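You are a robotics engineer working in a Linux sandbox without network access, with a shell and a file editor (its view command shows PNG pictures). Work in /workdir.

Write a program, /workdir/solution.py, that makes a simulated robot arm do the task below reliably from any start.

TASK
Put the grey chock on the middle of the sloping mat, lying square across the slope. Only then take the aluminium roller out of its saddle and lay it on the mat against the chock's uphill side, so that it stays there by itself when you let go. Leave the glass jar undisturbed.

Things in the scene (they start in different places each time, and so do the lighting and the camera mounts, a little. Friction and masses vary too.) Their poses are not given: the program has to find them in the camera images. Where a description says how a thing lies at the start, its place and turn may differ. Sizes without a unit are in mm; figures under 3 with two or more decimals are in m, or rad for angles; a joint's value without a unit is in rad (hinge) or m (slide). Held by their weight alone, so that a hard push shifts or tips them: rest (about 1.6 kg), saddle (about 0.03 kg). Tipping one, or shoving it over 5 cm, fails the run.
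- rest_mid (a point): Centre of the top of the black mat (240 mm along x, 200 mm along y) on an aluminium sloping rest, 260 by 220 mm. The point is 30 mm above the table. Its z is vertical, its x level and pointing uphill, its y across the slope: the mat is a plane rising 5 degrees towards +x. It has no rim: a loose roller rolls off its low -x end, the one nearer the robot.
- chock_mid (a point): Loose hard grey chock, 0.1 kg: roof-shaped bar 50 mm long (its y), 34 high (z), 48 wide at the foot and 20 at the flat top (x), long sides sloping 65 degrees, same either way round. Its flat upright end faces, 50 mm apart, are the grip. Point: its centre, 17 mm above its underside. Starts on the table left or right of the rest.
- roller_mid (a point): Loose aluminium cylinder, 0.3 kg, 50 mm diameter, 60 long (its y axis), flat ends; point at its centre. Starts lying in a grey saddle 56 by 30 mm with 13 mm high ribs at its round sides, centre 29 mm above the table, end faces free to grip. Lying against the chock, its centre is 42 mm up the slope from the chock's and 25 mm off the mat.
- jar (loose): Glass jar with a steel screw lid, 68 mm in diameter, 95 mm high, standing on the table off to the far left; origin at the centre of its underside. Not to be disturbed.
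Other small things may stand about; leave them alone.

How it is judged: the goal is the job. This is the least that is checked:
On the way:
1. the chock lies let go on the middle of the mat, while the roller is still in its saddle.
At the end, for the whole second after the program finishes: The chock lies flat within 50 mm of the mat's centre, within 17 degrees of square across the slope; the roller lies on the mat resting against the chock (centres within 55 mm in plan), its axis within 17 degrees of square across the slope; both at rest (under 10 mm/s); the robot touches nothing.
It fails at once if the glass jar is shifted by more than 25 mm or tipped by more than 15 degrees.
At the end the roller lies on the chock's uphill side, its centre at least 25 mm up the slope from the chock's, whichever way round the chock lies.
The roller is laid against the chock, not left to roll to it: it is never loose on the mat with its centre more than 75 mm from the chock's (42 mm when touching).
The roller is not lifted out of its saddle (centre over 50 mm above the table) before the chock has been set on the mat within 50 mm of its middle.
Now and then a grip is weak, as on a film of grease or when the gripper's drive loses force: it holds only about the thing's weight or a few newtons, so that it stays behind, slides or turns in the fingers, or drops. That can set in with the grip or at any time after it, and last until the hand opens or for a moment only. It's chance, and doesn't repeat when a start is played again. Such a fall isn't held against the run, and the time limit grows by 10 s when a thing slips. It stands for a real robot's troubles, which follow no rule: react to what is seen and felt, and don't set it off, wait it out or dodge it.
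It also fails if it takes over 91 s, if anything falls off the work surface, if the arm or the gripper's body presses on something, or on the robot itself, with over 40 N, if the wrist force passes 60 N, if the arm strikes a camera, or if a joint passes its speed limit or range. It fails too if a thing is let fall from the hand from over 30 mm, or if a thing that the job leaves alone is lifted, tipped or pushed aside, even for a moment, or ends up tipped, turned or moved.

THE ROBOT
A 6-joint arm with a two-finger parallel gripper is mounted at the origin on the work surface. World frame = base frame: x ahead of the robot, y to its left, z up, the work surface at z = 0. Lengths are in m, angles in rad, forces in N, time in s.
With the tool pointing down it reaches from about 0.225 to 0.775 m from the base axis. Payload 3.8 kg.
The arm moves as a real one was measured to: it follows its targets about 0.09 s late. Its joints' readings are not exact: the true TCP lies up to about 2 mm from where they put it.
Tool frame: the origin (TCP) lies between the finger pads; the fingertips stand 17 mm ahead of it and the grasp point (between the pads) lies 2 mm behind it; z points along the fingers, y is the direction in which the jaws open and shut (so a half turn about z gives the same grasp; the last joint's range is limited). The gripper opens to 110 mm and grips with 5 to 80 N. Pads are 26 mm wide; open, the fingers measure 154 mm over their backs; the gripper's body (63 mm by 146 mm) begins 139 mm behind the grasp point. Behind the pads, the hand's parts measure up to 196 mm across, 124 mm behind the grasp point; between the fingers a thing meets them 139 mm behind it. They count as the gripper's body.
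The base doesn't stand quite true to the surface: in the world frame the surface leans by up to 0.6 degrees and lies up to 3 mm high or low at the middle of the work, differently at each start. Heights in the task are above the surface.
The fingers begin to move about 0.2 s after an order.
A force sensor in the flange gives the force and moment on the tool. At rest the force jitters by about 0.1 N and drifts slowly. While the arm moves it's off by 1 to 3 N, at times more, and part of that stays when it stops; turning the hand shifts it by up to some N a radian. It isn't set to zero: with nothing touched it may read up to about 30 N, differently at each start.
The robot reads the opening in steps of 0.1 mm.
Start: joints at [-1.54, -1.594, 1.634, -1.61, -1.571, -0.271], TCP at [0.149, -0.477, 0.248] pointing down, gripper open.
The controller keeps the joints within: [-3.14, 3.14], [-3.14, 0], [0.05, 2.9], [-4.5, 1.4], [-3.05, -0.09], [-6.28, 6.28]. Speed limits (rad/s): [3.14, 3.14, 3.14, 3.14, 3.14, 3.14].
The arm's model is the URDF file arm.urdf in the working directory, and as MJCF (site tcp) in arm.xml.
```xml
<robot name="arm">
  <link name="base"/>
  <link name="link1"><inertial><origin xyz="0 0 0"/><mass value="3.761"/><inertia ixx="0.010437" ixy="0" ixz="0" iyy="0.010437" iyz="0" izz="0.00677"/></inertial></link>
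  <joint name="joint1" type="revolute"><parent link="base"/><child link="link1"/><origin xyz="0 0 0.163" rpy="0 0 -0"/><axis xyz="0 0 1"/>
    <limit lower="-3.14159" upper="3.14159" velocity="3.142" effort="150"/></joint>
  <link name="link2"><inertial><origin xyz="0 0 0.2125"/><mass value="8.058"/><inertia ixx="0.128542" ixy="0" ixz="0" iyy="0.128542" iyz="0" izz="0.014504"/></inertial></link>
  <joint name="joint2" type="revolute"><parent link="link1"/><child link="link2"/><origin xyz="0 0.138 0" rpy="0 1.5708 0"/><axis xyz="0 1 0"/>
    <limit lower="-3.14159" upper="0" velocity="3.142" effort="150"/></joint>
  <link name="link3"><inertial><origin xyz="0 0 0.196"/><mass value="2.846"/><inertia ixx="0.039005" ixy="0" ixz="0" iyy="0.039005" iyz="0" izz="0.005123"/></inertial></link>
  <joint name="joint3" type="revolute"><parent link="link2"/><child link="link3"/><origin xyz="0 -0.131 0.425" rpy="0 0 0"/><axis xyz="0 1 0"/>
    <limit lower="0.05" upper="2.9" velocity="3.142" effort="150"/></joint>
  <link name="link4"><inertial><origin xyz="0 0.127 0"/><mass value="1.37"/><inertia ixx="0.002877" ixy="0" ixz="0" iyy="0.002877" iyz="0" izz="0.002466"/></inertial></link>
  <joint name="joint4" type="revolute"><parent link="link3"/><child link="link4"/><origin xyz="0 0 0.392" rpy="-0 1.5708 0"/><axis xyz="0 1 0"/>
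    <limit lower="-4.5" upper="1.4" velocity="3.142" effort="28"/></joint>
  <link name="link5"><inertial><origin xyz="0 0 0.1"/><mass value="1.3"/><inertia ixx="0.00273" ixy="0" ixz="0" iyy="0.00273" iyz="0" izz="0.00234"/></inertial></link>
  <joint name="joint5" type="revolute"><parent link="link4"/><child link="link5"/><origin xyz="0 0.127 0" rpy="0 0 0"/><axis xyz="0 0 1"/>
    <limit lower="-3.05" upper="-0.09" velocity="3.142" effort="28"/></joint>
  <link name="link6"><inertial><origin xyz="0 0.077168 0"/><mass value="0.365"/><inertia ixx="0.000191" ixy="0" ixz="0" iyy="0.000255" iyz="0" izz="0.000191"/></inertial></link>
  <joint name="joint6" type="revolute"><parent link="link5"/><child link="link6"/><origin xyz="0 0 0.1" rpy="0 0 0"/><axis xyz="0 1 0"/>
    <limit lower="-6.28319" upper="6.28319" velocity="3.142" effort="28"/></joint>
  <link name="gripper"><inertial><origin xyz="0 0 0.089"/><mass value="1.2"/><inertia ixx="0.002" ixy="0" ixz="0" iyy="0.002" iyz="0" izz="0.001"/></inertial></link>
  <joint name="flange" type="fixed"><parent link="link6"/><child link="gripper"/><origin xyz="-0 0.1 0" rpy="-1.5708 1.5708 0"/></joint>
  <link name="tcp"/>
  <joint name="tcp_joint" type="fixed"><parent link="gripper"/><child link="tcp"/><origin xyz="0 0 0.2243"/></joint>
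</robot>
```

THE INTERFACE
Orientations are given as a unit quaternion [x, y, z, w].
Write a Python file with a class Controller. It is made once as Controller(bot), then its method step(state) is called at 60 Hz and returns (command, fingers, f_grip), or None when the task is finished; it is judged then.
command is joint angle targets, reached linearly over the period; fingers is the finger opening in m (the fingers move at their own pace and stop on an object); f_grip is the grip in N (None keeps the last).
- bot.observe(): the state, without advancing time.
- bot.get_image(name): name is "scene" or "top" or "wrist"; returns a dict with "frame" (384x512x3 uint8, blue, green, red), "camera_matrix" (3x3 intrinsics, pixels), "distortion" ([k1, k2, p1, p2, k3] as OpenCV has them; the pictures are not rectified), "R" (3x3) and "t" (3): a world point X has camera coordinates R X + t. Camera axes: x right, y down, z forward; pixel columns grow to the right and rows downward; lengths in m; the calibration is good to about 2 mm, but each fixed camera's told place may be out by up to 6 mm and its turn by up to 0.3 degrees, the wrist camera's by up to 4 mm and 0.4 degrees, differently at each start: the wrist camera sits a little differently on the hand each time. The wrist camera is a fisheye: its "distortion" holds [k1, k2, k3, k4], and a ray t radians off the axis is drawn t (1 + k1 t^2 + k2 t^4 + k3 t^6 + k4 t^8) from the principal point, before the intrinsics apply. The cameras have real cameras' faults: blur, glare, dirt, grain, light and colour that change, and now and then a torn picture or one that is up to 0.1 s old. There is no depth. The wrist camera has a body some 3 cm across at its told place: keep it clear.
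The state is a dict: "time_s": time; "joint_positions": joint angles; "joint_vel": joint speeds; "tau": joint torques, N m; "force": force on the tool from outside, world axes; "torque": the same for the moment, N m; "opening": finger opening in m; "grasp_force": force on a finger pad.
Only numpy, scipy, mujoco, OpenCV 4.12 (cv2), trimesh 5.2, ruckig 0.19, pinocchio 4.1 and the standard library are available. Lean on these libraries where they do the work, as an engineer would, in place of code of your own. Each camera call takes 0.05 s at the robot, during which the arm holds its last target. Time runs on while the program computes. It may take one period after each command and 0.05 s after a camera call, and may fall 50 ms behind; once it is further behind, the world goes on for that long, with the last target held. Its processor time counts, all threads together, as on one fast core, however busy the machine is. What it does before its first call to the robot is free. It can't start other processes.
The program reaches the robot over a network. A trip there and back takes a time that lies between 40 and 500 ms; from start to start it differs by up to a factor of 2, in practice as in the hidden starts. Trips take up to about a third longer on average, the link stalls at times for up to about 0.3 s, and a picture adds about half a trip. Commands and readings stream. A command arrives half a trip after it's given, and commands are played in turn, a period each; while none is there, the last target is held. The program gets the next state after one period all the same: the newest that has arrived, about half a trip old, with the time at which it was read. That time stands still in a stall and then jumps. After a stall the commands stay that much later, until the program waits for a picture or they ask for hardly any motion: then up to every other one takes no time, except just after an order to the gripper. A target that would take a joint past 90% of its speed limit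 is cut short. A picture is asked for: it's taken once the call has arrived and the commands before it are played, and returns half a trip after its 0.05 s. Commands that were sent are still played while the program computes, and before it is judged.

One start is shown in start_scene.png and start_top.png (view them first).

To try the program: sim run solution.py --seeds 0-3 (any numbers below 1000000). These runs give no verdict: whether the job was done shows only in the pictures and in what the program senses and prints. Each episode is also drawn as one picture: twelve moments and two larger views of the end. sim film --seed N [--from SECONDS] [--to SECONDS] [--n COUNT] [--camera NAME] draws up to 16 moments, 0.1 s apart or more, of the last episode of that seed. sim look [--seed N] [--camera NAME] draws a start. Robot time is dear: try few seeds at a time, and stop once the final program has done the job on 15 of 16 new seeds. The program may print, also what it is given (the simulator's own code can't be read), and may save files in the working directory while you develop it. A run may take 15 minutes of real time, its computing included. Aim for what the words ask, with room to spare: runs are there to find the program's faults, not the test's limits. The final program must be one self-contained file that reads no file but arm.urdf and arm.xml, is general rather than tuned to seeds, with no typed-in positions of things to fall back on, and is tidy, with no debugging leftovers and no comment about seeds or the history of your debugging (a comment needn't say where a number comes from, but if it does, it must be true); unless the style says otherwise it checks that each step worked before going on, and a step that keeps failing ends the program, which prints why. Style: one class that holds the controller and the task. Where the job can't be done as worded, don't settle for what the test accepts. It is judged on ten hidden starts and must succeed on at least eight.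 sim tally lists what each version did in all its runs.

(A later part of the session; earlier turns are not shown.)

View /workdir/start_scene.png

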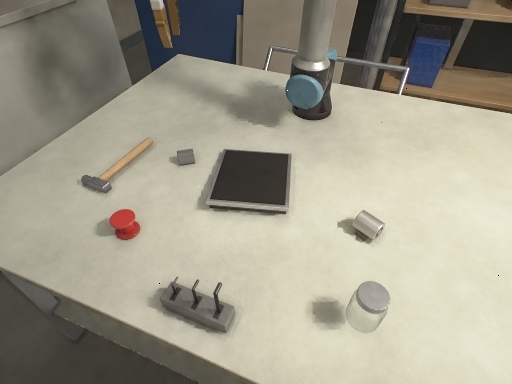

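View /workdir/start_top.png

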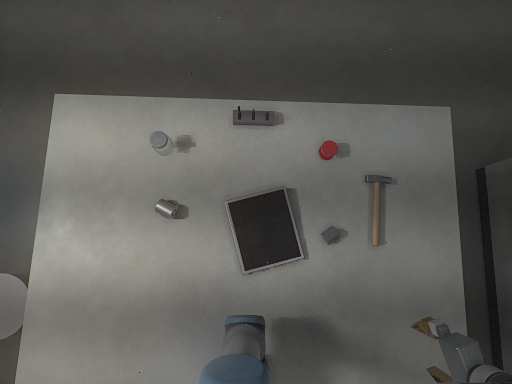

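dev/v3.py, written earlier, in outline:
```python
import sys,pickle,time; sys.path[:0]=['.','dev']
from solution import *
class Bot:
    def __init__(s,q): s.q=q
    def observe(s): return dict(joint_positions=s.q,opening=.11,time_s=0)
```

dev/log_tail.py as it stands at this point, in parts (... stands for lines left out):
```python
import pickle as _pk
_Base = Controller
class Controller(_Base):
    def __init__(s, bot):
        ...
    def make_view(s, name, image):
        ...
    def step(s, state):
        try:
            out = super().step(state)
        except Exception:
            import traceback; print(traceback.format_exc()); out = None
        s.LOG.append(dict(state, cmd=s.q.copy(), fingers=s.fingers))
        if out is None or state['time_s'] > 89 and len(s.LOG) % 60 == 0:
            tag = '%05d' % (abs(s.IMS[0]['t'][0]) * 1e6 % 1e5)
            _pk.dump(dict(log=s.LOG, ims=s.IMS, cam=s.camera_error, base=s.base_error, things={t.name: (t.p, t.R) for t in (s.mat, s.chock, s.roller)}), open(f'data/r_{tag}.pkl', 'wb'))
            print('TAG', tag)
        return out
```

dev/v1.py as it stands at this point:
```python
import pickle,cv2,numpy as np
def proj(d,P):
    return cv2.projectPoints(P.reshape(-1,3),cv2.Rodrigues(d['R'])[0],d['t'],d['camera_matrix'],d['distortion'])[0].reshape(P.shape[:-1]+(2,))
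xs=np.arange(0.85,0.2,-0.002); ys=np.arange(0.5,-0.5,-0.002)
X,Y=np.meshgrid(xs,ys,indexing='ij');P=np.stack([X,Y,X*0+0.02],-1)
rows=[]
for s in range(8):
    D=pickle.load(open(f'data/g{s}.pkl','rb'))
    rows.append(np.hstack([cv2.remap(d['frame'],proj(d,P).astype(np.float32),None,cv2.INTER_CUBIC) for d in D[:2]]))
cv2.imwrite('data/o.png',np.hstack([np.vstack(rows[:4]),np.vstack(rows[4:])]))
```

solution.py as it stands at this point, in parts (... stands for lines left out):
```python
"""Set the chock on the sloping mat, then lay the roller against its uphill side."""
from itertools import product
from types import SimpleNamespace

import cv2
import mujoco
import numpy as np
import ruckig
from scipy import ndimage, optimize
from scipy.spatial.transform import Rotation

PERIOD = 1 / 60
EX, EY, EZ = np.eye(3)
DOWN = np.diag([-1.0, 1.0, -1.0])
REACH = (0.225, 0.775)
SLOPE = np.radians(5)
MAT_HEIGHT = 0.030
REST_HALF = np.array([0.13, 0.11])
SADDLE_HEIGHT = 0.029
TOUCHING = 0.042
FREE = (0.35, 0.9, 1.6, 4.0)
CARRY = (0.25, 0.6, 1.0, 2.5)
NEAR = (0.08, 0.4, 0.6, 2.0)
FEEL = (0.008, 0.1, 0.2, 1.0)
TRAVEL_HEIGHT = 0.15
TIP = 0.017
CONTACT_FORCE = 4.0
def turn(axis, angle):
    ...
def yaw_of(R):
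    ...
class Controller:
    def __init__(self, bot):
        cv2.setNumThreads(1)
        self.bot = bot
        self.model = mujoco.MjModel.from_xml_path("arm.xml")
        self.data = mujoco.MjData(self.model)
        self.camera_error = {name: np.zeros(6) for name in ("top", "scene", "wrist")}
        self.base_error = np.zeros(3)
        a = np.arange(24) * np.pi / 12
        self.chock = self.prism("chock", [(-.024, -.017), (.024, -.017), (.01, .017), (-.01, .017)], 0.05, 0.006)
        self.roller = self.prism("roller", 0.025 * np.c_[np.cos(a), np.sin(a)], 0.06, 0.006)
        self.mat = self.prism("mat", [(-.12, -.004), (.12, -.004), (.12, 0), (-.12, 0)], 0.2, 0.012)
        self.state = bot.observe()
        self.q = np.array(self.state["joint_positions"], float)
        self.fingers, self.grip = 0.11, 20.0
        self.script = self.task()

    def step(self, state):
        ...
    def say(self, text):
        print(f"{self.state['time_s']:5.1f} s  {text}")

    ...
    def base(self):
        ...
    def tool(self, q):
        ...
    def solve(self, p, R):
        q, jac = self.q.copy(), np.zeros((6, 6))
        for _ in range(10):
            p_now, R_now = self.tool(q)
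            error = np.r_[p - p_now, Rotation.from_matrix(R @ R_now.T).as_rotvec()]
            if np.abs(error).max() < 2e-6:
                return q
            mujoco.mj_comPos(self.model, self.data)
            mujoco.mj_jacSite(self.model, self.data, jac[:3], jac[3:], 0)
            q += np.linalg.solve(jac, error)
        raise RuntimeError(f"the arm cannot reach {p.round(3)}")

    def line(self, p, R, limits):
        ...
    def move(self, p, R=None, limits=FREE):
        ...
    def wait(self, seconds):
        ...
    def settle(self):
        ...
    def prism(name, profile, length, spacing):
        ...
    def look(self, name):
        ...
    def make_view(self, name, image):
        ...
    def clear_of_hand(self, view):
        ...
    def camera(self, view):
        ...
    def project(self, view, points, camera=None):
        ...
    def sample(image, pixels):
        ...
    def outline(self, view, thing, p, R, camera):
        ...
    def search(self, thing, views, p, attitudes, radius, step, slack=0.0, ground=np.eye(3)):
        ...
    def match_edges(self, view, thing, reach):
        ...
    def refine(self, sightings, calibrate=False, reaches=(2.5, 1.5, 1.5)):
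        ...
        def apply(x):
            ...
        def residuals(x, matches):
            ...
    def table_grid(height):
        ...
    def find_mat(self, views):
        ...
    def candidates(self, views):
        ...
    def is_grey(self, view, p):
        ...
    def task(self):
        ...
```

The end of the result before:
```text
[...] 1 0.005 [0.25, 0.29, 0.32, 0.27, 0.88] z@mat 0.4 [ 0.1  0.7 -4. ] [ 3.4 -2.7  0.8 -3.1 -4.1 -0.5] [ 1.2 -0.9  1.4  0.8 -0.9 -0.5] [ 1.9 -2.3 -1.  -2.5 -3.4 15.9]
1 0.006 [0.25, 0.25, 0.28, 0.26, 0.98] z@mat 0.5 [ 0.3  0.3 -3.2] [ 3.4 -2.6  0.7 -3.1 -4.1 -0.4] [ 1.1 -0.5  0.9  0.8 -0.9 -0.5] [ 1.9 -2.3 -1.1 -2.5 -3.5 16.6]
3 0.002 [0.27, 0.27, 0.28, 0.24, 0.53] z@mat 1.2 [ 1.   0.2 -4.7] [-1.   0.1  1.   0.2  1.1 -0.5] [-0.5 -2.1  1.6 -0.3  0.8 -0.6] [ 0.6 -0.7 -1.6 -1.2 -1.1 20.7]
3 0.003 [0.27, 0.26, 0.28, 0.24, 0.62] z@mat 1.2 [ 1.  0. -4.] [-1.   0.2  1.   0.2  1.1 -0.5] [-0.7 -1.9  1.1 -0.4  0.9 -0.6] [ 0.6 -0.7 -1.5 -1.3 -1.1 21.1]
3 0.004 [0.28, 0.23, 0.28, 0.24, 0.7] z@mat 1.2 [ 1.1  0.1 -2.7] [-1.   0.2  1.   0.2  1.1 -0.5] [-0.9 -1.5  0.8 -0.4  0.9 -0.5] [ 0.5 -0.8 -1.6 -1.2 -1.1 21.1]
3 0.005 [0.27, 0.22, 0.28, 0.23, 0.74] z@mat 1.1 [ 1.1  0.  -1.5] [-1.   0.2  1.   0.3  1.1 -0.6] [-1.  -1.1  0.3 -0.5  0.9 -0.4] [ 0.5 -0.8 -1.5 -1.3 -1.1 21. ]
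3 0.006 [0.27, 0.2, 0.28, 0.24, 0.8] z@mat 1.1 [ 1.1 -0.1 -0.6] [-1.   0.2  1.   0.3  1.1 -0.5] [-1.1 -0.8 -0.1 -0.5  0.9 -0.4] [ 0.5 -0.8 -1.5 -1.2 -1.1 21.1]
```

```bash
cd /workdir; sed -i 's/(-.12, -.004), (.12, -.004)/(-.12, -.006), (.12, -.006)/' solution.py; sim film --seed 1 --from 36.2 --to 39.6 --n 12 --camera scene
```

```text
picture: /workdir/pics/part_0_1.png
```

View /workdir/pics/part_0_1.png

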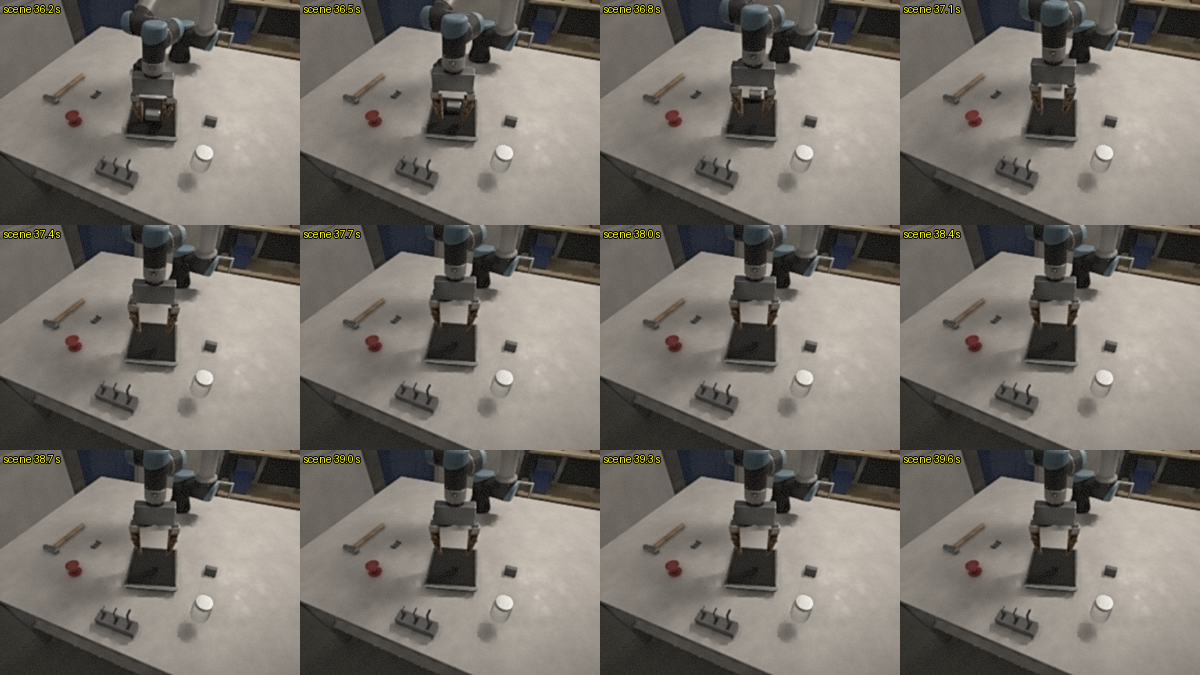

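```bash
cd /workdir; cat > solution.py <<'E'
"""Set the chock on the sloping mat, then lay the roller against its uphill side.

Things are found by fitting the edges of their known shapes to the pictures. The mat doubles as a
calibration target for the cameras and for the lean of the base. Poses are in the table's frame
(z = 0 on the surface). The hand's frame has its origin at the TCP, y along the jaws and z from
the fingertips towards the wrist; the wrist camera is on its -x side.

The task is a generator that yields once per control period.
"""
from itertools import product
from types import SimpleNamespace

import cv2
import mujoco
import numpy as np
import ruckig
from scipy import ndimage, optimize
from scipy.spatial.transform import Rotation

PERIOD = 1 / 60
LEVEL = np.eye(3)
EX, EY, EZ = LEVEL

# The robot
TOOL_TO_HAND = np.diag([1.0, -1.0, -1.0])
REACH = (0.225, 0.775)
WIDE_OPEN = 0.110
FINGERTIP = 0.017           # ahead of the TCP
PAD_HALF_WIDTH = 0.013

# The things
SLOPE = np.radians(5)
MAT_HEIGHT = 0.030
REST_HALF = np.array([0.130, 0.110])
SADDLE_LIFT = 0.004         # the roller's underside above the table
TOUCHING = 0.042            # from the chock's centre up the slope to the roller's
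JAR_RADIUS, JAR_HEIGHT = 0.034, 0.095

# Motion limits: speed, acceleration, turning speed, turning acceleration
FREE = (0.35, 0.9, 1.6, 4.0)
CARRY = (0.20, 0.6, 0.9, 2.0)
NEAR = (0.10, 0.5, 0.6, 2.0)
GENTLE = (0.035, 0.3, 0.3, 1.0)

# Handling
TRAVEL_HEIGHT = 0.130       # TCP height at which the fingers and their load clear the jar
CARRY_HEIGHT = 0.100        # TCP height at which the load clears the rest and the chock
GRIP_FORCE = 18.0
JAW_MARGIN = 0.008          # between each open pad and the thing
TIP_MARGIN = 0.006          # between the fingertips and the surface
CONTACT_FORCE = 3.0
LANDING_GAP = 0.005         # between roller and chock as the roller touches down
NUDGE = 0.001               # travel past first contact with the chock
MAX_LEAN = np.radians(42)   # of the hand, when it rights a fallen thing
MAX_TRIES = 5               # for each thing

# Edge scores: 0 for no match, 1 for a sharp edge all along the outline
MAT_SCORE, THING_SCORE, PARTLY_HIDDEN_SCORE = 0.65, 0.42, 0.25


def turn(axis, angle=1.0):
    return cv2.Rodrigues(np.asarray(axis * angle, float))[0]


def wrap(angle):
    """The angle within a quarter turn of zero that differs from this one by half turns."""
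    return (angle + np.pi / 2) % np.pi - np.pi / 2


def yaw_of(R):
    return np.arctan2(-R[0, 1], R[1, 1])


def bearing(p):
    return np.arctan2(p[1], p[0])


def apart(p, q):
    return np.hypot(*(p - q)[:2])


def at_height(p, z):
    return np.array([p[0], p[1], z])


class Controller:
    def __init__(self, bot):
        cv2.setNumThreads(1)
        self.model = mujoco.MjModel.from_xml_path("arm.xml")
        self.data = mujoco.MjData(self.model)
        angles = np.arange(24) * np.pi / 12
        circle = np.c_[np.cos(angles), np.sin(angles)]
        self.chock = self.prism("chock", [(-.024, -.017), (.024, -.017), (.010, .017), (-.010, .017)], 0.050)
        self.roller = self.prism("roller", 0.025 * circle, 0.060)
        self.lid = self.prism("lid", JAR_RADIUS * circle, 0.010)
        self.mat = self.prism("mat", [(-.12, -.006), (.12, -.006), (.12, 0), (-.12, 0)], 0.200, spacing=0.012)

        self.base_error = np.zeros(3)                       # height, lean about x, lean about y
        self.camera_error = {name: np.zeros(6) for name in ("top", "scene", "wrist")}
        self.first_views = None                             # the table before anything was moved
        self.spare_spot = None                              # bare table to put a thing down on
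        self.held_width = None                              # finger opening on the thing in hand
        self.last_held_at = None

        self.bot = bot
        self.state = bot.observe()
        self.q = np.array(self.state["joint_positions"], float)
        self.fingers = WIDE_OPEN
        self.parking = self.hand()
        self.script = self.task()

    def step(self, state):
        self.state = state
        if self.holding():
            self.last_held_at = self.hand(state["joint_positions"])[0]
        try:
            next(self.script)
        except StopIteration:
            return None
        except RuntimeError as why:
            self.say(f"giving up: {why}")
            return None
        return self.q, self.fingers, GRIP_FORCE

    def say(self, text):
        print(f"{self.state['time_s']:5.1f} s  {text}")

    # ------------------------------------------------------------------ the task

    def task(self):
        chock, roller = self.chock, self.roller
        yield from self.survey()
        while True:
            if not chock.confirmed:
                yield from self.locate(chock)
            if self.chock_is_set():
                yield from self.locate(roller)
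                if self.roller_is_laid():
                    self.say("done: the roller rests against the chock")
                    return
                yield from self.transfer(roller, self.lay_roller)
            elif roller.disturbed and not roller.confirmed:
                yield from self.locate(roller)
            elif self.beyond_rest(roller.p) < 0:
                self.say("the chock has shifted: taking the roller off the mat first")
                yield from self.transfer(roller, self.put_aside)
            else:
                yield from self.transfer(chock, self.set_chock)

    def chock_is_set(self):
        """Whether it lies flat and square mid-mat. Once the roller is on, less is worth redoing."""
        offset, skew = (0.030, 10) if self.beyond_rest(self.roller.p) < 0 else (0.015, 5)
        return (self.chock.R[:, 2] @ self.mat.R[:, 2] > 0.99 and apart(self.chock.p, self.mat.p) < offset
                and abs(self.skew(self.chock)) < np.radians(skew))

    def roller_is_laid(self):
        uphill, across, _ = (self.roller.p - self.chock.p) @ self.mat.R
        return (abs(self.roller.R[2, 1]) < 0.1 and abs(uphill - TOUCHING) < 0.006 and abs(across) < 0.018
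                and abs(self.skew(self.roller)) < np.radians(10))

    def skew(self, thing):
        return wrap(yaw_of(self.mat.R.T @ thing.R))

    def beyond_rest(self, p):
        """How far points lie outside the rest's footprint; negative inside it."""
        return (np.abs((p - self.mat.p)[..., :2] @ turn(EZ, yaw_of(self.mat.R))[:2, :2]) - REST_HALF).max(-1)

    def transfer(self, thing, deliver):
        """One try at taking a thing to its place. Leaves the hand open and empty above the table."""
        thing.tries += 1
        if thing.tries > MAX_TRIES:
            raise RuntimeError(f"the {thing.name} is not in place after {MAX_TRIES} tries")
        grasp = self.plan_grasp(thing)
        self.say(f"picking up the {thing.name} at {thing.p.round(3)}")
        if (yield from self.pick(thing, grasp)):
            if not grasp.firm:
                self.say(f"the {thing.name} is slipping: putting it back to grip it afresh")
                yield from self.lower(thing, grasp.foot, grasp.ground, grasp.R)
            elif grasp.by_ends and not grasp.roll:
                yield from deliver(thing)
            else:
                self.say(f"the {thing.name} lies awkwardly: moving it to bare table")
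                yield from self.put_aside(thing, grasp.roll)
        if self.held_width and not self.holding():
            self.say(f"the {thing.name} has slipped out of the fingers")
            thing.p, thing.disturbed = self.last_held_at, True
        yield from self.release()
        yield from self.move(at_height(self.hand()[0], TRAVEL_HEIGHT), limits=CARRY)
        thing.confirmed = False
        if self.beyond_rest(thing.p) < 0.03:
            self.chock.confirmed = False

    def set_chock(self, chock):
        yield from self.lower(chock, self.mat.p, self.mat.R, self.mat.R)

    def lay_roller(self, roller):
        """Touch down just uphill of the chock, then move down the slope until the two meet."""
        chock = self.chock
        frame = self.mat.R @ turn(EZ, self.skew(chock))
        uphill, normal = frame[:, 0], frame[:, 2]
        foot = chock.p - normal * ((chock.p - self.mat.p) @ normal) + uphill * (TOUCHING + LANDING_GAP)
        if not (yield from self.lower(roller, foot, self.mat.R, frame)):
            return
        views = yield from self.look("wrist")
        found = self.best_fit(chock, views, [(chock.p, chock.ground, self.spun(chock.R, normal, 15))], 0.015)
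        if found.score < PARTLY_HIDDEN_SCORE:
            self.say("the chock is not where it was: taking the roller away again")
            chock.disturbed = True
            yield from self.put_aside(roller)
            chock.confirmed = False
            return
        self.adopt(chock, found, views)
        gap = (roller.p - chock.p) @ uphill - TOUCHING
        self.say(f"closing a gap of {1000 * gap:.1f} mm to the chock")
        slide = -uphill * max(gap + NUDGE, 0)
        yield from self.move(self.hand()[0] + slide, limits=GENTLE)
        roller.p = roller.p + slide
        yield from self.settle()

    def put_aside(self, thing, roll=0.0):
        """Put the thing on bare table. The jaws point away from the base, so a lean needs no reach."""
        R = turn(EZ, wrap(bearing(self.spare_spot) + np.pi / 2)) @ turn(EY, roll / 2)
        yield from self.lower(thing, self.spare_spot, LEVEL, R)
        thing.disturbed = True

    # ------------------------------------------------------------------ picking and placing

    def plan_grasp(self, thing):
        """Grip the end faces if the fingers fit there, else the thing's width.

        `roll` is the turn about the jaws that lets a fallen thing drop back the right way up.
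        """
        normal = thing.ground[:, 2]
        local = thing.ground.T @ thing.R
        on_end, propped = abs(local[2, 1]) > 0.95, 0.3 < abs(local[2, 1]) <= 0.95
        jaws = local[:, 2] if on_end else local[:, 1]
        options = []
        for across in (False, True):
            yaw = yaw_of(thing.ground) + bearing(jaws) + (0 if across else np.pi / 2)
            yaw = bearing(thing.p) + wrap(yaw - bearing(thing.p))
            R = thing.ground @ turn(EZ, yaw - yaw_of(thing.ground))
            width = np.ptp(thing.corners @ thing.R.T @ R[:, 1])
            tips = [thing.p + R @ (x, side * (width / 2 + JAW_MARGIN + 0.008), 0)
                    for x, side in product((-PAD_HALF_WIDTH, PAD_HALF_WIDTH), (-1, 1))]
            room = self.beyond_rest(np.array(tips)).min() if thing.ground is LEVEL else np.inf
            options.append((min(room, 0) - (propped and not across), not across, R, width))
        _, lengthwise, R, width = max(options, key=lambda option: option[:2])

        by_ends = lengthwise and not on_end
        _, axis, up = (R.T @ thing.R).T
        roll = 0.0
        if on_end or propped:
            roll = wrap(np.pi / 2 - np.arctan2(axis[0], axis[2]))
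        elif by_ends and thing is self.chock and up[2] < 0.9:
            roll = -np.arctan2(up[0], up[2])
        roll = np.clip(roll, -2 * MAX_LEAN, 2 * MAX_LEAN)

        depth = -(thing.corners @ thing.R.T @ normal).min()
        foot = thing.p - depth * normal
        for lean in (-roll / 2, -roll / 4, 0.0):
            tip = FINGERTIP * np.cos(lean) + PAD_HALF_WIDTH * abs(np.sin(lean))
            p = foot + normal * max(tip + TIP_MARGIN, depth - 0.002)
            if all(self.can_reach(q, R @ turn(EY, lean)) for q in (p, at_height(p, TRAVEL_HEIGHT))):
                return SimpleNamespace(p=p, R=R @ turn(EY, lean), width=width, by_ends=by_ends, roll=roll,
                                       foot=foot, ground=thing.ground, firm=False)
        raise RuntimeError(f"the {thing.name} lies out of reach at {thing.p.round(3)}")

    def pick(self, thing, grasp):
        """Grip the thing and lift it; returns whether it is in the hand. Sets `grasp.firm`."""
        normal = grasp.ground[:, 2]
        clear = grasp.foot + normal * (np.ptp(thing.corners @ thing.R.T @ normal) + FINGERTIP + 0.008)
        opening = grasp.width + 2 * JAW_MARGIN
        self.fingers = opening
        yield from self.travel(clear, grasp.R)
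        yield from self.move(clear, limits=CARRY)
        yield from self.open_to(opening)
        if thing.disturbed:
            yield from self.feel(-normal, (clear - grasp.p) @ normal, speed=0.014, force=2 * CONTACT_FORCE)
        else:
            yield from self.move(grasp.p, limits=NEAR)
        yield from self.settle()

        for _ in range(3):
            yield from self.close()
            error = self.state["opening"] - grasp.width
            if not (-0.005 if grasp.by_ends else -0.020) < error < 0.004:
                self.say(f"the fingers closed to {1000 * self.state['opening']:.0f} mm: no proper grip")
                thing.disturbed = True
                yield from self.open_to(opening)
                return False
            if not self.grip_is_weak():
                break
            self.say("the grip is weak: gripping afresh")
            yield from self.open_to(opening)
        else:
            return False

        self.held_width = self.state["opening"]
        p, R = self.hand()
        thing.offset, thing.attitude = (thing.p - p) @ R * (1, 0, 1), R.T @ thing.R
        yield from self.move(at_height(p, max(CARRY_HEIGHT, p[2] + 0.04)), limits=NEAR)
        slid = yield from self.look_in_hand(thing)
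        grasp.firm = slid < 0.010 and not self.grip_is_weak()
        return self.holding()

    def lower(self, thing, foot, ground, R):
        """Carry the thing over `foot` and feel it down onto the surface; returns whether it is still held.

        The quick part of the way ends with the fingertips as high as the thing is tall, so that
        they cannot run into it if it falls ahead of them.
        """
        normal = ground[:, 2]
        heights = thing.corners @ (R @ thing.attitude).T @ normal
        offset = R @ thing.offset
        over = foot - offset + normal * (offset @ normal)
        above = over + normal * (np.ptp(heights) + FINGERTIP)
        start = self.hand()[0]
        if apart(start, above) > 0.02:
            height = max(CARRY_HEIGHT, above[2], TRAVEL_HEIGHT if self.jar_is_near(start, above) else 0)
            yield from self.move(at_height(start, height), limits=NEAR)
            yield from self.move(at_height(above, height), R, CARRY)
        if self.holding():
            yield from self.move(above, R, NEAR)
            yield from self.look_in_hand(thing)
        if not self.holding():
            return False

        heights = thing.corners @ thing.R.T @ normal
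        landing = self.hand()[0] + foot - heights.min() * normal - thing.p
        yield from self.move(landing + 0.004 * normal, limits=GENTLE, guard=normal)
        if not (yield from self.feel(-normal, (self.hand()[0] - landing) @ normal + 0.008)):
            self.say(f"no touch felt under the {thing.name}")
        if not self.holding():
            return False
        thing.p = thing.p + self.hand()[0] - thing.hand_p
        thing.p = thing.p - normal * ((thing.p - foot) @ normal + heights.min())
        return True

    def jar_is_near(self, start, end):
        if self.lid.p is None:
            return True
        return min(apart(p, self.lid.p) for p in np.linspace(start, end, 30)) < JAR_RADIUS + 0.075

    def holding(self):
        return self.held_width is not None and self.state["opening"] > 0.7 * self.held_width

    def grip_is_weak(self):
        return self.state["grasp_force"] < 0.6 * GRIP_FORCE

    def close(self):
        start = self.state["opening"]
        self.fingers = 0.0
        yield from self.wait(1.5, until=lambda: self.state["opening"] < start - 0.003)
        yield from self.wait(0.25)

    def open_to(self, opening):
        self.fingers = opening
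        if not (yield from self.wait(2.0, until=lambda: abs(self.state["opening"] - opening) < 0.002)):
            raise RuntimeError("the fingers do not open")

    def release(self):
        width, self.held_width = self.held_width, None
        if width:
            yield from self.open_to(width + 2 * JAW_MARGIN)

    # ------------------------------------------------------------------ finding things

    def survey(self):
        """Find everything, and calibrate on the mat with the hand turned both ways above it."""
        for _ in range(3):
            self.first_views = yield from self.look("top", "scene")
            if self.find_mat(self.first_views):
                break
        else:
            raise RuntimeError("the mat is not to be seen")
        self.refine(self.mat, self.first_views, reaches=(4, 2), calibrate=True)
        views = list(self.first_views)
        for yaw in (np.pi / 2, -np.pi / 2):
            yield from self.travel(self.mat.p, turn(EZ, yaw))
            views += yield from self.look("wrist")
        self.refine(self.mat, views, reaches=(4, 2, 1.5), calibrate=True)
        self.find_jar(self.first_views)
        for thing in (self.chock, self.roller):
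            if not self.scan(thing, self.first_views):
                yield from self.hunt(thing)
        self.spare_spot = at_height(self.chock.p, 0)

    def locate(self, thing):
        """Measure the thing's pose from above it. If it is not there, search the table for it."""
        other = self.roller if thing is self.chock else self.chock
        for attempt in range(3):
            if attempt:
                yield from self.hunt(thing)
            self.fingers = WIDE_OPEN
            if apart(self.hand()[0], thing.p) > 0.06 or self.hand()[0][2] > TRAVEL_HEIGHT + 0.01:
                yield from self.travel(thing.p, turn(EZ, bearing(thing.p) + wrap(yaw_of(thing.R) - bearing(thing.p))))
            yield from self.open_to(WIDE_OPEN)
            behind_roller = thing is self.chock and apart(thing.p, other.p) < 0.08
            for _ in range(2):
                views = yield from self.look(*(["wrist"] if behind_roller else ["wrist", "scene"]))
                poses = self.resting_poses(thing, thing.p, fallen=thing.disturbed)
                found = self.best_fit(thing, views, poses, 0.036 if thing.disturbed else 0.018, avoid=other)
                if found.score > THING_SCORE:
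                    self.adopt(thing, found, views)
                    thing.confirmed = True
                    return
                thing.disturbed = True
            self.say(f"the {thing.name} is not at {thing.p[:2].round(3)}")
            thing.not_at.append(thing.p)
        raise RuntimeError(f"the {thing.name} is not to be found")

    def hunt(self, thing):
        """Take the arm out of the fixed cameras' way and search the whole table."""
        yield from self.travel(*self.parking)
        for _ in range(3):
            if self.scan(thing, (yield from self.look("top", "scene"))):
                return
        raise RuntimeError(f"the {thing.name} is not to be seen within reach")

    def scan(self, thing, views):
        """Try the thing's shape on every lump on the table and wherever the pictures have changed."""
        other = self.roller if thing is self.chock else self.chock
        grid, reachable = self.table_grid(0.025)
        lumps, changes = [], []
        for view, first in zip(views, self.first_views):
            edges, old_edges = (np.linalg.norm(v.grain, axis=2) for v in (view, first))
            fresh = np.maximum(edges - cv2.dilate(old_edges, np.ones((3, 3))), 0)
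            edges, fresh = self.sample(np.dstack([edges, fresh]), self.project(view, grid)).transpose(2, 0, 1)
            lumps.append(ndimage.gaussian_filter(edges, 5) - ndimage.gaussian_filter(edges, 12))
            changes.append(ndimage.gaussian_filter(fresh, 5))
        lumps, changes = np.min(lumps, axis=0), np.min(changes, axis=0)
        spots = [(p, False) for p in self.peaks(grid, lumps, reachable & (self.beyond_rest(grid) > 0.015), 14)]
        spots += [(p, True) for p in self.peaks(grid, changes, reachable & (changes > 0.03), 4)]
        fits = [self.best_fit(thing, views, self.resting_poses(thing, p, fallen), 0.030, 0.003, other)
                for p, fallen in spots]
        fits = [fit for fit in fits if fit.score > THING_SCORE and self.is_grey(views[0], fit.p)
                and (self.lid.p is None or apart(fit.p, self.lid.p) > JAR_RADIUS + 0.015)]
        if not fits:
            return False
        doubted = [any(apart(fit.p, p) < 0.02 for p in thing.not_at) for fit in fits]
        self.adopt(thing, fits[np.argmax([fit.score - 0.2 * doubt for fit, doubt in zip(fits, doubted)])], views)
        return True

    def find_mat(self, views):
        grid, reachable = self.table_grid(MAT_HEIGHT)
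        light = np.max([cv2.blur(self.sample(view.light, self.project(view, grid)), (45, 45)) - np.median(view.light)
                        for view in views], axis=0)
        attitudes = self.spun(turn(EY, -SLOPE), EZ, 85, step=2.5)
        for p in self.peaks(grid, -light, reachable, 6):
            found = self.best_fit(self.mat, views, [(p, LEVEL, attitudes)], 0.048, slack=0.008, step=0.004)
            if found.score > MAT_SCORE:
                self.mat.p, self.mat.R = found.p, found.R
                return True
        return False

    def find_jar(self, views):
        grid, reachable = self.table_grid(JAR_HEIGHT - 0.005, margin=0.15)
        tiles = grid[20::40, 20::40][reachable[20::40, 20::40]]
        poses = [(p, LEVEL, [turn(EX, np.pi / 2)]) for p in tiles]
        found = self.best_fit(self.lid, views, poses, 0.088, slack=0.004, step=0.004)
        if found.score > THING_SCORE:
            self.lid.p, self.lid.R = found.p, found.R

    def look_in_hand(self, thing):
        """Measure how the thing sits between the fingers; returns how far it has slid."""
        if not self.holding():
            return np.inf
        views = yield from self.look("wrist", "scene")
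        p, R = self.hand()
        thing.hand_p, thing.p, thing.R = p, p + R @ thing.offset, R @ thing.attitude
        between_pads = R @ turn(EX, np.pi / 2)
        attitudes = self.spun(thing.R, R[:, 1], 40) if thing is self.chock else [thing.R]
        found = self.best_fit(thing, views, [(thing.p - 0.010 * R[:, 2], between_pads, attitudes)], 0.020, step=0.002)
        if found.score < PARTLY_HIDDEN_SCORE:
            return 0.0
        before = thing.p
        self.adopt(thing, found, views)
        thing.offset, thing.attitude = (thing.p - p) @ R, R.T @ thing.R
        return np.linalg.norm(thing.p - before)

    def resting_poses(self, thing, p, fallen):
        """The ways the thing may lie near p, each as (centre, frame of its support, attitudes)."""
        edge = self.beyond_rest(p)
        supports = []
        if edge > -0.03:
            saddled = thing is self.roller and not fallen
            supports.append((at_height(p, SADDLE_LIFT * saddled), LEVEL))
        if edge < 0.03:
            normal = self.mat.R[:, 2]
            supports.append((p - EZ * ((p - self.mat.p) @ normal) / normal[2], self.mat.R))
        tips = [(LEVEL, 90)]                                 # with the range of yaw that tells them apart
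        if fallen and thing is self.chock:
            tips += [(turn(EY, np.radians(112.4)), 180), (turn(EY, np.pi), 90), (turn(EX, np.pi / 2), 180)]
        elif fallen:
            tips += [(turn(EX, np.pi / 2), 0)]
        poses = []
        for foot, ground in supports:
            tipped = [(ground @ R, span) for R, span in tips]
            if fallen and ground is LEVEL and edge < 0.04:   # propped against a side of the rest
                tipped += [(turn(EZ, yaw_of(self.mat.R) + quarter * np.pi / 2) @ turn(EX, np.radians(angle)), 20)
                           for angle in (30, 55) for quarter in range(4)]
            for R, span in tipped:
                normal = ground[:, 2]
                centre = foot - normal * (thing.corners @ R.T @ normal).min()
                poses.append((centre, ground, self.spun(R, normal, span)))
        return poses

    @staticmethod
    def spun(R, axis, span, step=10):
        """R turned about the axis by up to `span` degrees either way."""
        count = int(np.ceil(span / step))
        return [turn(axis, angle) @ R for angle in np.radians(np.linspace(-span, span, 2 * count + 1))]

    @staticmethod
    def table_grid(height, margin=0.02):
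        x, y = np.meshgrid(np.arange(0.05, 0.95, 0.004), np.arange(-0.8, 0.8, 0.004), indexing="ij")
        radius = np.hypot(x, y)
        return np.dstack([x, y, np.full_like(x, height)]), (radius > REACH[0] - margin) & (radius < REACH[1] + margin)

    @staticmethod
    def peaks(grid, values, allowed, count):
        peak = (values == ndimage.maximum_filter(values, 13)) & allowed
        return grid[peak][np.argsort(-values[peak])[:count]]

    def is_grey(self, view, p):
        """Whether the spot has the hue of the table around it."""
        around = [p + 0.06 * turn(EZ, angle) @ EX for angle in np.arange(16) * np.pi / 8]
        within = [p + 0.005 * np.array(step) for step in product(range(-2, 3), range(-2, 3), [0])]
        table, spot = (np.median(self.sample(view.frame, self.project(view, np.array([points])))[0], axis=0)
                       for points in (around, within))
        return np.ptp(np.log((spot + 20) / (table + 20))) < 0.4

    # ------------------------------------------------------------------ fitting shapes to pictures

    @staticmethod
    def prism(name, profile, length, spacing=0.006):
        """A thing shaped as a convex (x, z) profile, counter-clockwise, drawn out along y.

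        Each row of `edges` is a point on an edge, the edge's direction and its two faces' normals.
        """
        corners = np.insert(np.array(profile, float), 1, 0, axis=1)
        sides = np.roll(corners, -1, axis=0) - corners
        normals = np.cross(EY, sides) / np.linalg.norm(sides, axis=1, keepdims=True)
        end = EY * length / 2
        edges = []
        for i, (corner, side) in enumerate(zip(corners, sides)):
            for start, run, neighbour in ((corner - end, 2 * end, normals[i - 1]),
                                          (corner - end, side, -EY), (corner + end, side, EY)):
                size = np.linalg.norm(run)
                count = max(1, round(size / spacing))
                edges += [(start + run * (k + 0.5) / count, run / size, normals[i], neighbour) for k in range(count)]
        return SimpleNamespace(name=name, edges=np.array(edges), corners=np.r_[corners - end, corners + end],
                               p=None, R=None, ground=LEVEL,            # pose, and the plane it can move in
                               offset=None, attitude=None,              # pose in the hand
                               confirmed=False, disturbed=False, tries=0, not_at=[])

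    def look(self, *cameras):
        yield from self.settle()
        return [self.make_view(name, self.bot.get_image(name)) for name in cameras]

    def make_view(self, name, image):
        """A picture with its calibration and edge maps.

        `grain` is the gradient's direction as a double angle, fading out for faint edges, so
        that it does not depend on the light or on which side of an edge is the brighter.
        """
        grey = cv2.GaussianBlur(cv2.cvtColor(image["frame"], cv2.COLOR_BGR2GRAY).astype(np.float32), (0, 0), 0.7) + 30
        light = np.log(grey)
        gx, gy = cv2.Scharr(light, -1, 1, 0) / 32, cv2.Scharr(light, -1, 0, 1) / 32
        power = gx * gx + gy * gy
        noise = max(0.025, 3 * float(np.sqrt(np.median(power[::4, ::4]))))
        view = SimpleNamespace(name=name, frame=image["frame"], light=light, faint=0.6 * noise * grey,
                               K=image["camera_matrix"], distortion=image["distortion"],
                               R=image["R"], centre=-image["R"].T @ image["t"])
        view.clear = self.clear_of_hand(view)
        view.gradient = np.dstack([gx, gy]) * (view.clear * grey)[..., None]
        view.grain = np.dstack([gx * gx - gy * gy, 2 * gx * gy]) * (view.clear / (power + noise ** 2))[..., None]
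        return view

    def clear_of_hand(self, view):
        """1 for the pixels that show neither a finger nor, from the wrist, the gripper's body."""
        p, R = self.hand()
        half = self.state["opening"] / 2
        wedge = ((0, -FINGERTIP), (0.005, -FINGERTIP), (0.025, 0.04), (0.05, 0.14), (0, 0.14))
        fingers = [[(x, side * (half + y), z) for x in (-0.015, 0.015) for y, z in wedge] for side in (-1, 1)]
        outlines = [self.project(view, p + np.array(finger) @ R.T) for finger in fingers]
        clear = np.ones_like(view.light)
        if view.name == "wrist":
            brim = np.array([(-0.031, y, 0.141) for y in np.linspace(-0.1, 0.1, 9)])
            outlines.append(np.r_[self.project(view, p + brim @ R.T), [(0, len(clear)), clear.shape[::-1]]])
        for outline in outlines:
            cv2.fillConvexPoly(clear, cv2.convexHull(outline.round().astype(np.int32)), 0)
        return clear

    def camera(self, view):
        """The camera's calibrated centre and rotation."""
        error = self.camera_error[view.name]
        origin, lean = self.base()
        return origin + lean @ (view.centre + error[:3] @ view.R), turn(error[3:]) @ view.R @ lean.T

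    def project(self, view, points, camera=None):
        centre, R = camera or self.camera(view)
        X = (points - centre) @ R.T
        if view.name == "wrist":
            r = np.hypot(X[..., :1], X[..., 1:2]) + 1e-9
            angle = np.arctan2(r, X[..., 2:])
            uv = X[..., :2] / r * angle * np.polyval([*view.distortion[::-1], 1], angle * angle)
        else:
            k1, k2, p1, p2, k3 = view.distortion
            uv = X[..., :2] / X[..., 2:]
            r2 = (uv * uv).sum(-1, keepdims=True)
            uv = uv * (np.polyval([k3, k2, k1, 1], r2) + 2 * uv @ [[p2], [p1]]) + r2 * [p2, p1]
        return uv * view.K.diagonal()[:2] + view.K[:2, 2]

    @staticmethod
    def sample(image, pixels):
        return cv2.remap(image, pixels.astype(np.float32), None, cv2.INTER_LINEAR, borderMode=cv2.BORDER_REPLICATE)

    def outline(self, view, thing, p, R, camera):
        """The visible edge points of a thing at a pose: model points, pixels, image normals, weights."""
        point, along, face_a, face_b = thing.edges.transpose(1, 0, 2)
        sight = (camera[0] - p) @ R - point
        seen_a, seen_b = (sight * face_a).sum(1) > 0, (sight * face_b).sum(1) > 0
        contour = seen_a ^ seen_b
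        crease = seen_a & seen_b & ((face_a * face_b).sum(1) < 0.9) & (thing is not self.mat)
        keep = contour | crease
        pixel, ahead = self.project(view, np.stack([point[keep], (point + 1e-3 * along)[keep]]) @ R.T + p, camera)
        run = ahead - pixel
        size = np.linalg.norm(run, axis=1)
        normal = np.c_[run[:, 1], -run[:, 0]] / size[:, None]
        return point[keep], pixel, normal, size * np.where(contour[keep], 1.0, 0.4)

    def best_fit(self, thing, views, poses, radius, slack=0.0, avoid=None, step=0.003):
        """Slide each pose over its support and return the one whose outline best follows the edges.

        The views may disagree by `slack`. The place of the thing `avoid` is left out.
        """
        ticks = np.arange(-radius, radius + step / 2, step)
        offsets = np.array(list(product(ticks, ticks, [0])))
        play = 2 * round(slack / step) + 1
        best = SimpleNamespace(score=-np.inf)
        for p, ground, attitudes in poses:
            places = p + offsets @ ground.T
            scores = np.array([self.edge_scores(thing, view, p, attitudes, places) for view in views])
            grid = scores.reshape(len(views), len(attitudes), len(ticks), len(ticks))
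            eased = ndimage.maximum_filter(grid, (1, 1, play, play)).reshape(scores.shape)
            total = (0.8 * eased + 0.2 * scores).mean(0)
            if avoid is not None and avoid.p is not None and (avoid.confirmed or not avoid.tries):
                total[:, np.linalg.norm(places - avoid.p, axis=1) < 0.032] = 0
            j, k = np.unravel_index(total.argmax(), total.shape)
            if total[j, k] > best.score:
                best = SimpleNamespace(score=total[j, k], p=places[k], R=attitudes[j], ground=ground)
        return best

    def edge_scores(self, thing, view, p, attitudes, places):
        camera = self.camera(view)
        shifts = (self.project(view, places, camera) - self.project(view, p, camera)).astype(np.float32)
        scores = []
        for R in attitudes:
            _, pixel, normal, weight = self.outline(view, thing, p, R, camera)
            expected = np.c_[normal[:, 0] ** 2 - normal[:, 1] ** 2, 2 * normal.prod(1)] * weight[:, None] / weight.sum()
            seen = self.sample(view.grain, shifts[:, None] + pixel.astype(np.float32))
            scores.append(seen.reshape(len(places), -1) @ expected.ravel().astype(np.float32))
        return scores

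    def adopt(self, thing, found, views):
        thing.p, thing.R, thing.ground = found.p, found.R, found.ground
        self.refine(thing, views)

    def match_edges(self, view, thing, reach):
        """For each outline point, the edge within `reach` pixels: model points, pixels, weighted normals."""
        camera = self.camera(view)
        point, pixel, normal, weight = self.outline(view, thing, thing.p, thing.R, camera)
        steps = np.arange(-reach, reach + 0.01, 0.25)
        probes = pixel[:, None] + steps[:, None] * normal[:, None]
        slope = (self.sample(view.gradient, probes) * normal[:, None]).sum(2)
        if thing is self.mat:                                # darker than its surround
            slope *= np.sign(((pixel - self.project(view, thing.p, camera)) * normal).sum(1))[:, None]
        else:
            slope = np.abs(slope)
        peak = (slope == ndimage.maximum_filter1d(slope, 3, axis=1)) & (slope > self.sample(view.faint, probes))
        peak[:, [0, -1]] = False
        merit = peak * np.sqrt(np.abs(slope)) * np.exp(-(steps / reach) ** 2)
        good = peak.any(1) & (self.sample(view.clear, probes).min(1) > 0.99)
        found = probes[np.arange(len(point)), merit.argmax(1)]
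        return point[good], found[good], (normal * np.sqrt(weight / weight.max())[:, None])[good]

    def refine(self, thing, views, reaches=(2.0, 1.5), calibrate=False):
        """Robust least squares on the thing's place and turn in its plane, and optionally on the calibration."""
        spread = [0.01, 0.01, 0.2]                           # how far each unknown is likely to be out
        x = np.zeros(3)
        if calibrate:
            spread += [0.002, 0.005, 0.005] + [0.003] * 12 + [0.002] * 3 + [0.004, 0.004, 0.015]
            x = np.concatenate([x, self.base_error, *self.camera_error.values()]) / spread
        p, R = thing.p, thing.R

        def apply(x):
            x = x * spread
            thing.p, thing.R = p + thing.ground[:, :2] @ x[:2], turn(thing.ground[:, 2], x[2]) @ R
            if calibrate:
                self.base_error = x[3:6]
                self.camera_error = dict(zip(self.camera_error, x[6:].reshape(3, 6)))

        def residuals(x, matches):
            apply(x)
            misses = [((self.project(view, point @ thing.R.T + thing.p) - pixel) * normal).sum(1)
                      for view, point, pixel, normal in matches]
            return np.r_[x, np.arcsinh(2 * np.concatenate(misses)) / 2]

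        for reach in reaches:
            matches = [(view, *self.match_edges(view, thing, reach)) for view in views]
            x = optimize.least_squares(residuals, x, args=(matches,), max_nfev=6, ftol=1e-3).x
            apply(x)

    # ------------------------------------------------------------------ moving the arm

    def base(self):
        """The base's origin and rotation. Its height error is reckoned at the middle of the reach."""
        height, lean_x, lean_y = self.base_error
        return EZ * (height + lean_y * np.mean(REACH)), turn(lean_x * EX + lean_y * EY)

    def hand(self, q=None):
        """The hand's pose at the given joint angles, by default those last commanded."""
        self.data.qpos[:] = self.q if q is None else q
        mujoco.mj_kinematics(self.model, self.data)
        origin, lean = self.base()
        tcp = self.data.site("tcp")
        return origin + lean @ tcp.xpos, lean @ tcp.xmat.reshape(3, 3) @ TOOL_TO_HAND

    def joints_for(self, p, R):
        """Newton's method from the last command; None if the pose is out of reach."""
        q, jacobian = self.q.copy(), np.zeros((6, 6))
        for _ in range(40):
            p_now, R_now = self.hand(q)
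            error = np.r_[p - p_now, Rotation.from_matrix(R @ R_now.T).as_rotvec()]
            if np.abs(error).max() < 2e-6:
                low, high = self.model.jnt_range.T
                return q if np.all((q > low + 0.05) & (q < high - 0.05)) else None
            mujoco.mj_comPos(self.model, self.data)
            mujoco.mj_jacSite(self.model, self.data, jacobian[:3], jacobian[3:], self.model.site("tcp").id)
            change = np.linalg.solve(jacobian, error)
            q += change * min(1, 0.3 / np.abs(change).max())
        return None

    def can_reach(self, p, R):
        """Whether the pose can be reached with the elbow still well bent."""
        q = self.joints_for(p, R)
        return q is not None and q[2] > 0.4

    def command(self, p, R):
        q = self.joints_for(p, R)
        if q is None:
            raise RuntimeError(f"the arm cannot reach {p.round(3)}")
        self.q = q

    def move(self, p, R=None, limits=FREE, guard=None):
        """Go in a straight line. With `guard`, stop on a push from that direction."""
        p0, R0 = self.hand()
        speed, acceleration, spin, spin_acceleration = limits
        goal = ruckig.InputParameter(6)
        goal.current_position = [*p0, *Rotation.from_matrix(R0).as_euler("ZYX")]
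        goal.target_position = [*p, *Rotation.from_matrix(R0 if R is None else R).as_euler("ZYX")]
        goal.max_velocity = [speed] * 3 + [spin] * 3
        goal.max_acceleration = [acceleration] * 3 + [spin_acceleration] * 3
        goal.max_jerk = [10 * limit for limit in goal.max_acceleration]
        goal.synchronization = ruckig.Synchronization.Phase
        path = ruckig.Trajectory(6)
        ruckig.Ruckig(6).calculate(goal, path)
        force = self.state["force"]
        for t in np.arange(PERIOD, path.duration + PERIOD, PERIOD):
            if guard is not None and (self.state["force"] - force) @ guard > 3 * CONTACT_FORCE:
                yield from self.move(self.hand(self.state["joint_positions"])[0] + 0.003 * guard, limits=NEAR)
                return
            pose = np.array(path.at_time(min(t, path.duration))[0])
            self.command(pose[:3], Rotation.from_euler("ZYX", pose[3:]).as_matrix())
            yield

    def travel(self, p, R):
        """Go to above p, clear of everything on the table and keeping away from the base."""
        start = self.hand()[0]
        goal = at_height(p, max(p[2], TRAVEL_HEIGHT))
        if min(np.hypot(*point[:2]) for point in np.linspace(start, goal, 20)[1:-1]) < REACH[0]:
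            middle = turn(EZ, (bearing(start) + bearing(goal)) / 2)
            yield from self.move(at_height(middle @ EX * np.mean(REACH), TRAVEL_HEIGHT), middle)
        yield from self.move(goal, R, FREE if R[2, 2] > 0.95 and self.hand()[1][2, 2] > 0.95 else CARRY)

    def feel(self, direction, distance, speed=0.006, force=CONTACT_FORCE):
        """Creep until something pushes back, and ease off to where that began; returns whether it did.

        The target waits for the readings when it gets ahead of them, which bounds the force
        however late they come.
        """
        yield from self.settle()
        start, R = self.hand()
        untouched, pushes, gone = self.state["force"], [0.0, 0.0], 0.0
        end = self.state["time_s"] + 2 * abs(distance) / speed + 2
        while self.state["time_s"] < end:
            reached = (self.hand(self.state["joint_positions"])[0] - start) @ direction
            pushes.append((untouched - self.state["force"]) @ direction)
            if min(pushes[-3:]) > force:
                yield from self.move(start + direction * (reached - 0.0004), limits=NEAR)
                yield from self.settle()
                return True
            if reached > distance - 0.001:
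                break
            if gone - reached < 0.001 + 0.22 * speed:
                gone = min(gone + speed * PERIOD, distance)
                self.command(start + direction * gone, R)
            yield
        return False

    def wait(self, seconds, until=lambda: False):
        """Hold still for that long or until the condition is met; returns whether it was."""
        end = self.state["time_s"] + seconds
        while not until():
            if self.state["time_s"] >= end:
                return False
            yield
        return True

    def settle(self):
        yield from self.wait(1.5, until=lambda: np.abs(self.state["joint_positions"] - self.q).max() < 0.002)
        yield from self.wait(0.08)
E
cat > dev/log_tail.py <<'E'


import pickle as _pk
_Base = Controller
class Controller(_Base):
    def __init__(s, bot):
        s.LOG = []; s.IMS = []; s.FITS = []
        super().__init__(bot)
    def make_view(s, name, image):
        s.IMS.append(dict(image, name=name, q=s.q.copy(), opening=s.state['opening'], time=s.state['time_s']))
        v = super().make_view(name, image); v.index = len(s.IMS) - 1
        return v
    def best_fit(s, thing, views, poses, radius, *a, **k):
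        f = super().best_fit(thing, views, poses, radius, *a, **k)
        if views[0].name == 'wrist' and f.score < 0.43 or thing is s.lid: s.say(f'   [fit {thing.name} {f.score:.2f} {f.p.round(3)}]')
        return f
    def adopt(s, thing, found, views):
        super().adopt(thing, found, views)
        s.FITS.append((thing.name, [v.index for v in views], thing.p, thing.R, found.score))
        extra = f'mat{((thing.p - s.mat.p) @ s.mat.R * 1e3).round(1)} skew {np.degrees(s.skew(thing)):.1f}' if s.beyond_rest(thing.p) < 0 else f'{(thing.p*1e3).round(1)} yaw {np.degrees(yaw_of(thing.R)):.0f}'
        if s.holding() and abs(thing.ground[2, 2]) < .9:
            p, R = s.hand(); extra = f'inhand {((thing.p - p) @ R * 1e3).round(1)} turn {np.degrees(np.arcsin((R.T @ thing.R)[0, 2])):.0f}'
        s.say(f'   [{thing.name} {found.score:.2f} {extra} up {thing.R[2].round(1)}]')
    def feel(s, d, dist, **k):
        p = s.hand()[0]; r = yield from super().feel(d, dist, **k)
        s.say(f'   [feel {r} {1e3*((s.hand()[0]-p)@d):.1f} of {1e3*dist:.1f}]'); return r
    def step(s, state):
        np.set_printoptions(suppress=True)
        try:
            out = super().step(state)
        except Exception:
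            import traceback; print(traceback.format_exc()); out = None
        if s.LOG and s.held_width and (s.LOG[-1]['grasp_force'] > 11) != (state['grasp_force'] > 11): s.say(f"   [pad force {state['grasp_force']:.1f}]")
        s.LOG.append(dict(state, cmd=s.q.copy(), fingers=s.fingers))
        if out is None or state['time_s'] > 89 and len(s.LOG) % 120 == 0:
            tag = '%05d' % (abs(s.IMS[0]['t'][0]) * 1e6 % 1e5)
            _pk.dump(dict(log=s.LOG, ims=s.IMS, fits=s.FITS, cam=s.camera_error, base=s.base_error, things={t.name: (t.p, t.R) for t in (s.mat, s.chock, s.roller, s.lid)}), open(f'data/r_{tag}.pkl', 'wb'))
            print('TAG', tag)
        return out
E
cat > dev/v4.py <<'E'
import sys; sys.path[:0]=['.','dev']
from v3 import *
import glob
np.set_printoptions(suppress=True,precision=3,linewidth=200)
rows=[]
for f in sys.argv[1:]:
    D=pickle.load(open(f,'rb'))
    if isinstance(D,dict): q=D['log'][0]['cmd']; D=D['ims']
    else: q=D[4]['q']
    c=Controller(Bot(q)); t0=time.process_time()
    vs=[c.make_view(d['name'],d) for d in D[:2]]; c.first_views=vs
    fits=[]; bf=c.best_fit
    def spy(t,*a,**k): r=bf(t,*a,**k); fits.append((t,r)); return r
    c.best_fit=spy
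    assert c.find_mat(vs); c.refine(c.mat,vs,(4,2),True); t1=time.process_time(); c.find_jar(vs); t2=time.process_time()
    out=[f,'mat %.2f(%d) lid %.2f'%(fits[-2][1].score,len(fits)-1,fits[-1][1].score),c.lid.p]
    for t in (c.chock,c.roller):
        fits.clear(); assert c.scan(t,vs)
        own=max(r.score for _,r in fits if apart(r.p,t.p)<.02); oth=max(r.score for _,r in fits if apart(r.p,t.p)>.04 and c.is_grey(vs[0],r.p))
        out+=[t.name,t.p[:2],'%.2f vs %.2f'%(own,oth)]
    print(*out,'t %.2f %.2f %.2f'%(t1-t0,t2-t1,time.process_time()-t2))
    rows.append(np.hstack([draw(c,v,t,z=3) for t in (c.chock,c.roller,c.lid) for v in vs if t.p is not None]+[np.zeros((144,288,3),np.uint8)]*(c.lid.p is None)))
if len(rows)%2: rows.append(rows[0]*0)
n=len(rows)//2
cv2.imwrite('data/o.png',np.hstack([np.vstack(rows[:n]),np.vstack(rows[n:])]))
E
OMP_NUM_THREADS=1 python dev/v4.py data/g?.pkl
```

View /workdir/data/o.png

```text
data/g0.pkl mat 0.86(2) lid 0.53 [0.762 0.316 0.09 ] chock [0.541 0.335] 0.67 vs 0.40 roller [ 0.507 -0.194] 0.57 vs 0.32 t 0.59 0.23 1.21
data/g1.pkl mat 0.91(1) lid 0.50 [0.722 0.268 0.09 ] chock [0.498 0.276] 0.74 vs 0.36 roller [ 0.526 -0.306] 0.63 vs 0.42 t 0.36 0.23 1.09
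data/g2.pkl mat 0.93(1) lid 0.51 [0.742 0.304 0.09 ] chock [0.571 0.273] 0.67 vs 0.39 roller [ 0.592 -0.237] 0.61 vs 0.33 t 0.32 0.23 1.23
data/g3.pkl mat 0.92(1) lid 0.47 [0.774 0.272 0.09 ] chock [0.443 0.338] 0.66 vs 0.42 roller [ 0.619 -0.299] 0.68 vs 0.36 t 0.32 0.22 1.06
data/g4.pkl mat 0.93(1) lid 0.45 [0.766 0.268 0.09 ] chock [0.496 0.236] 0.68 vs 0.36 roller [ 0.455 -0.213] 0.57 vs 0.34 t 0.42 0.21 1.10
data/g5.pkl mat 0.94(1) lid 0.55 [0.73  0.308 0.09 ] chock [ 0.47  -0.249] 0.72 vs 0.43 roller [0.468 0.271] 0.61 vs 0.37 t 0.54 0.21 1.09
data/g6.pkl mat 0.91(1) lid 0.45 [0.734 0.292 0.09 ] chock [ 0.551 -0.192] 0.69 vs 0.44 roller [0.516 0.355] 0.62 vs 0.32 t 0.49 0.21 1.10
data/g7.pkl mat 0.94(1) lid 0.51 [0.782 0.28  0.09 ] chock [0.427 0.273] 0.78 vs 0.42 roller [ 0.65  -0.273] 0.59 vs 0.31 t 0.53 0.21 1.12
```

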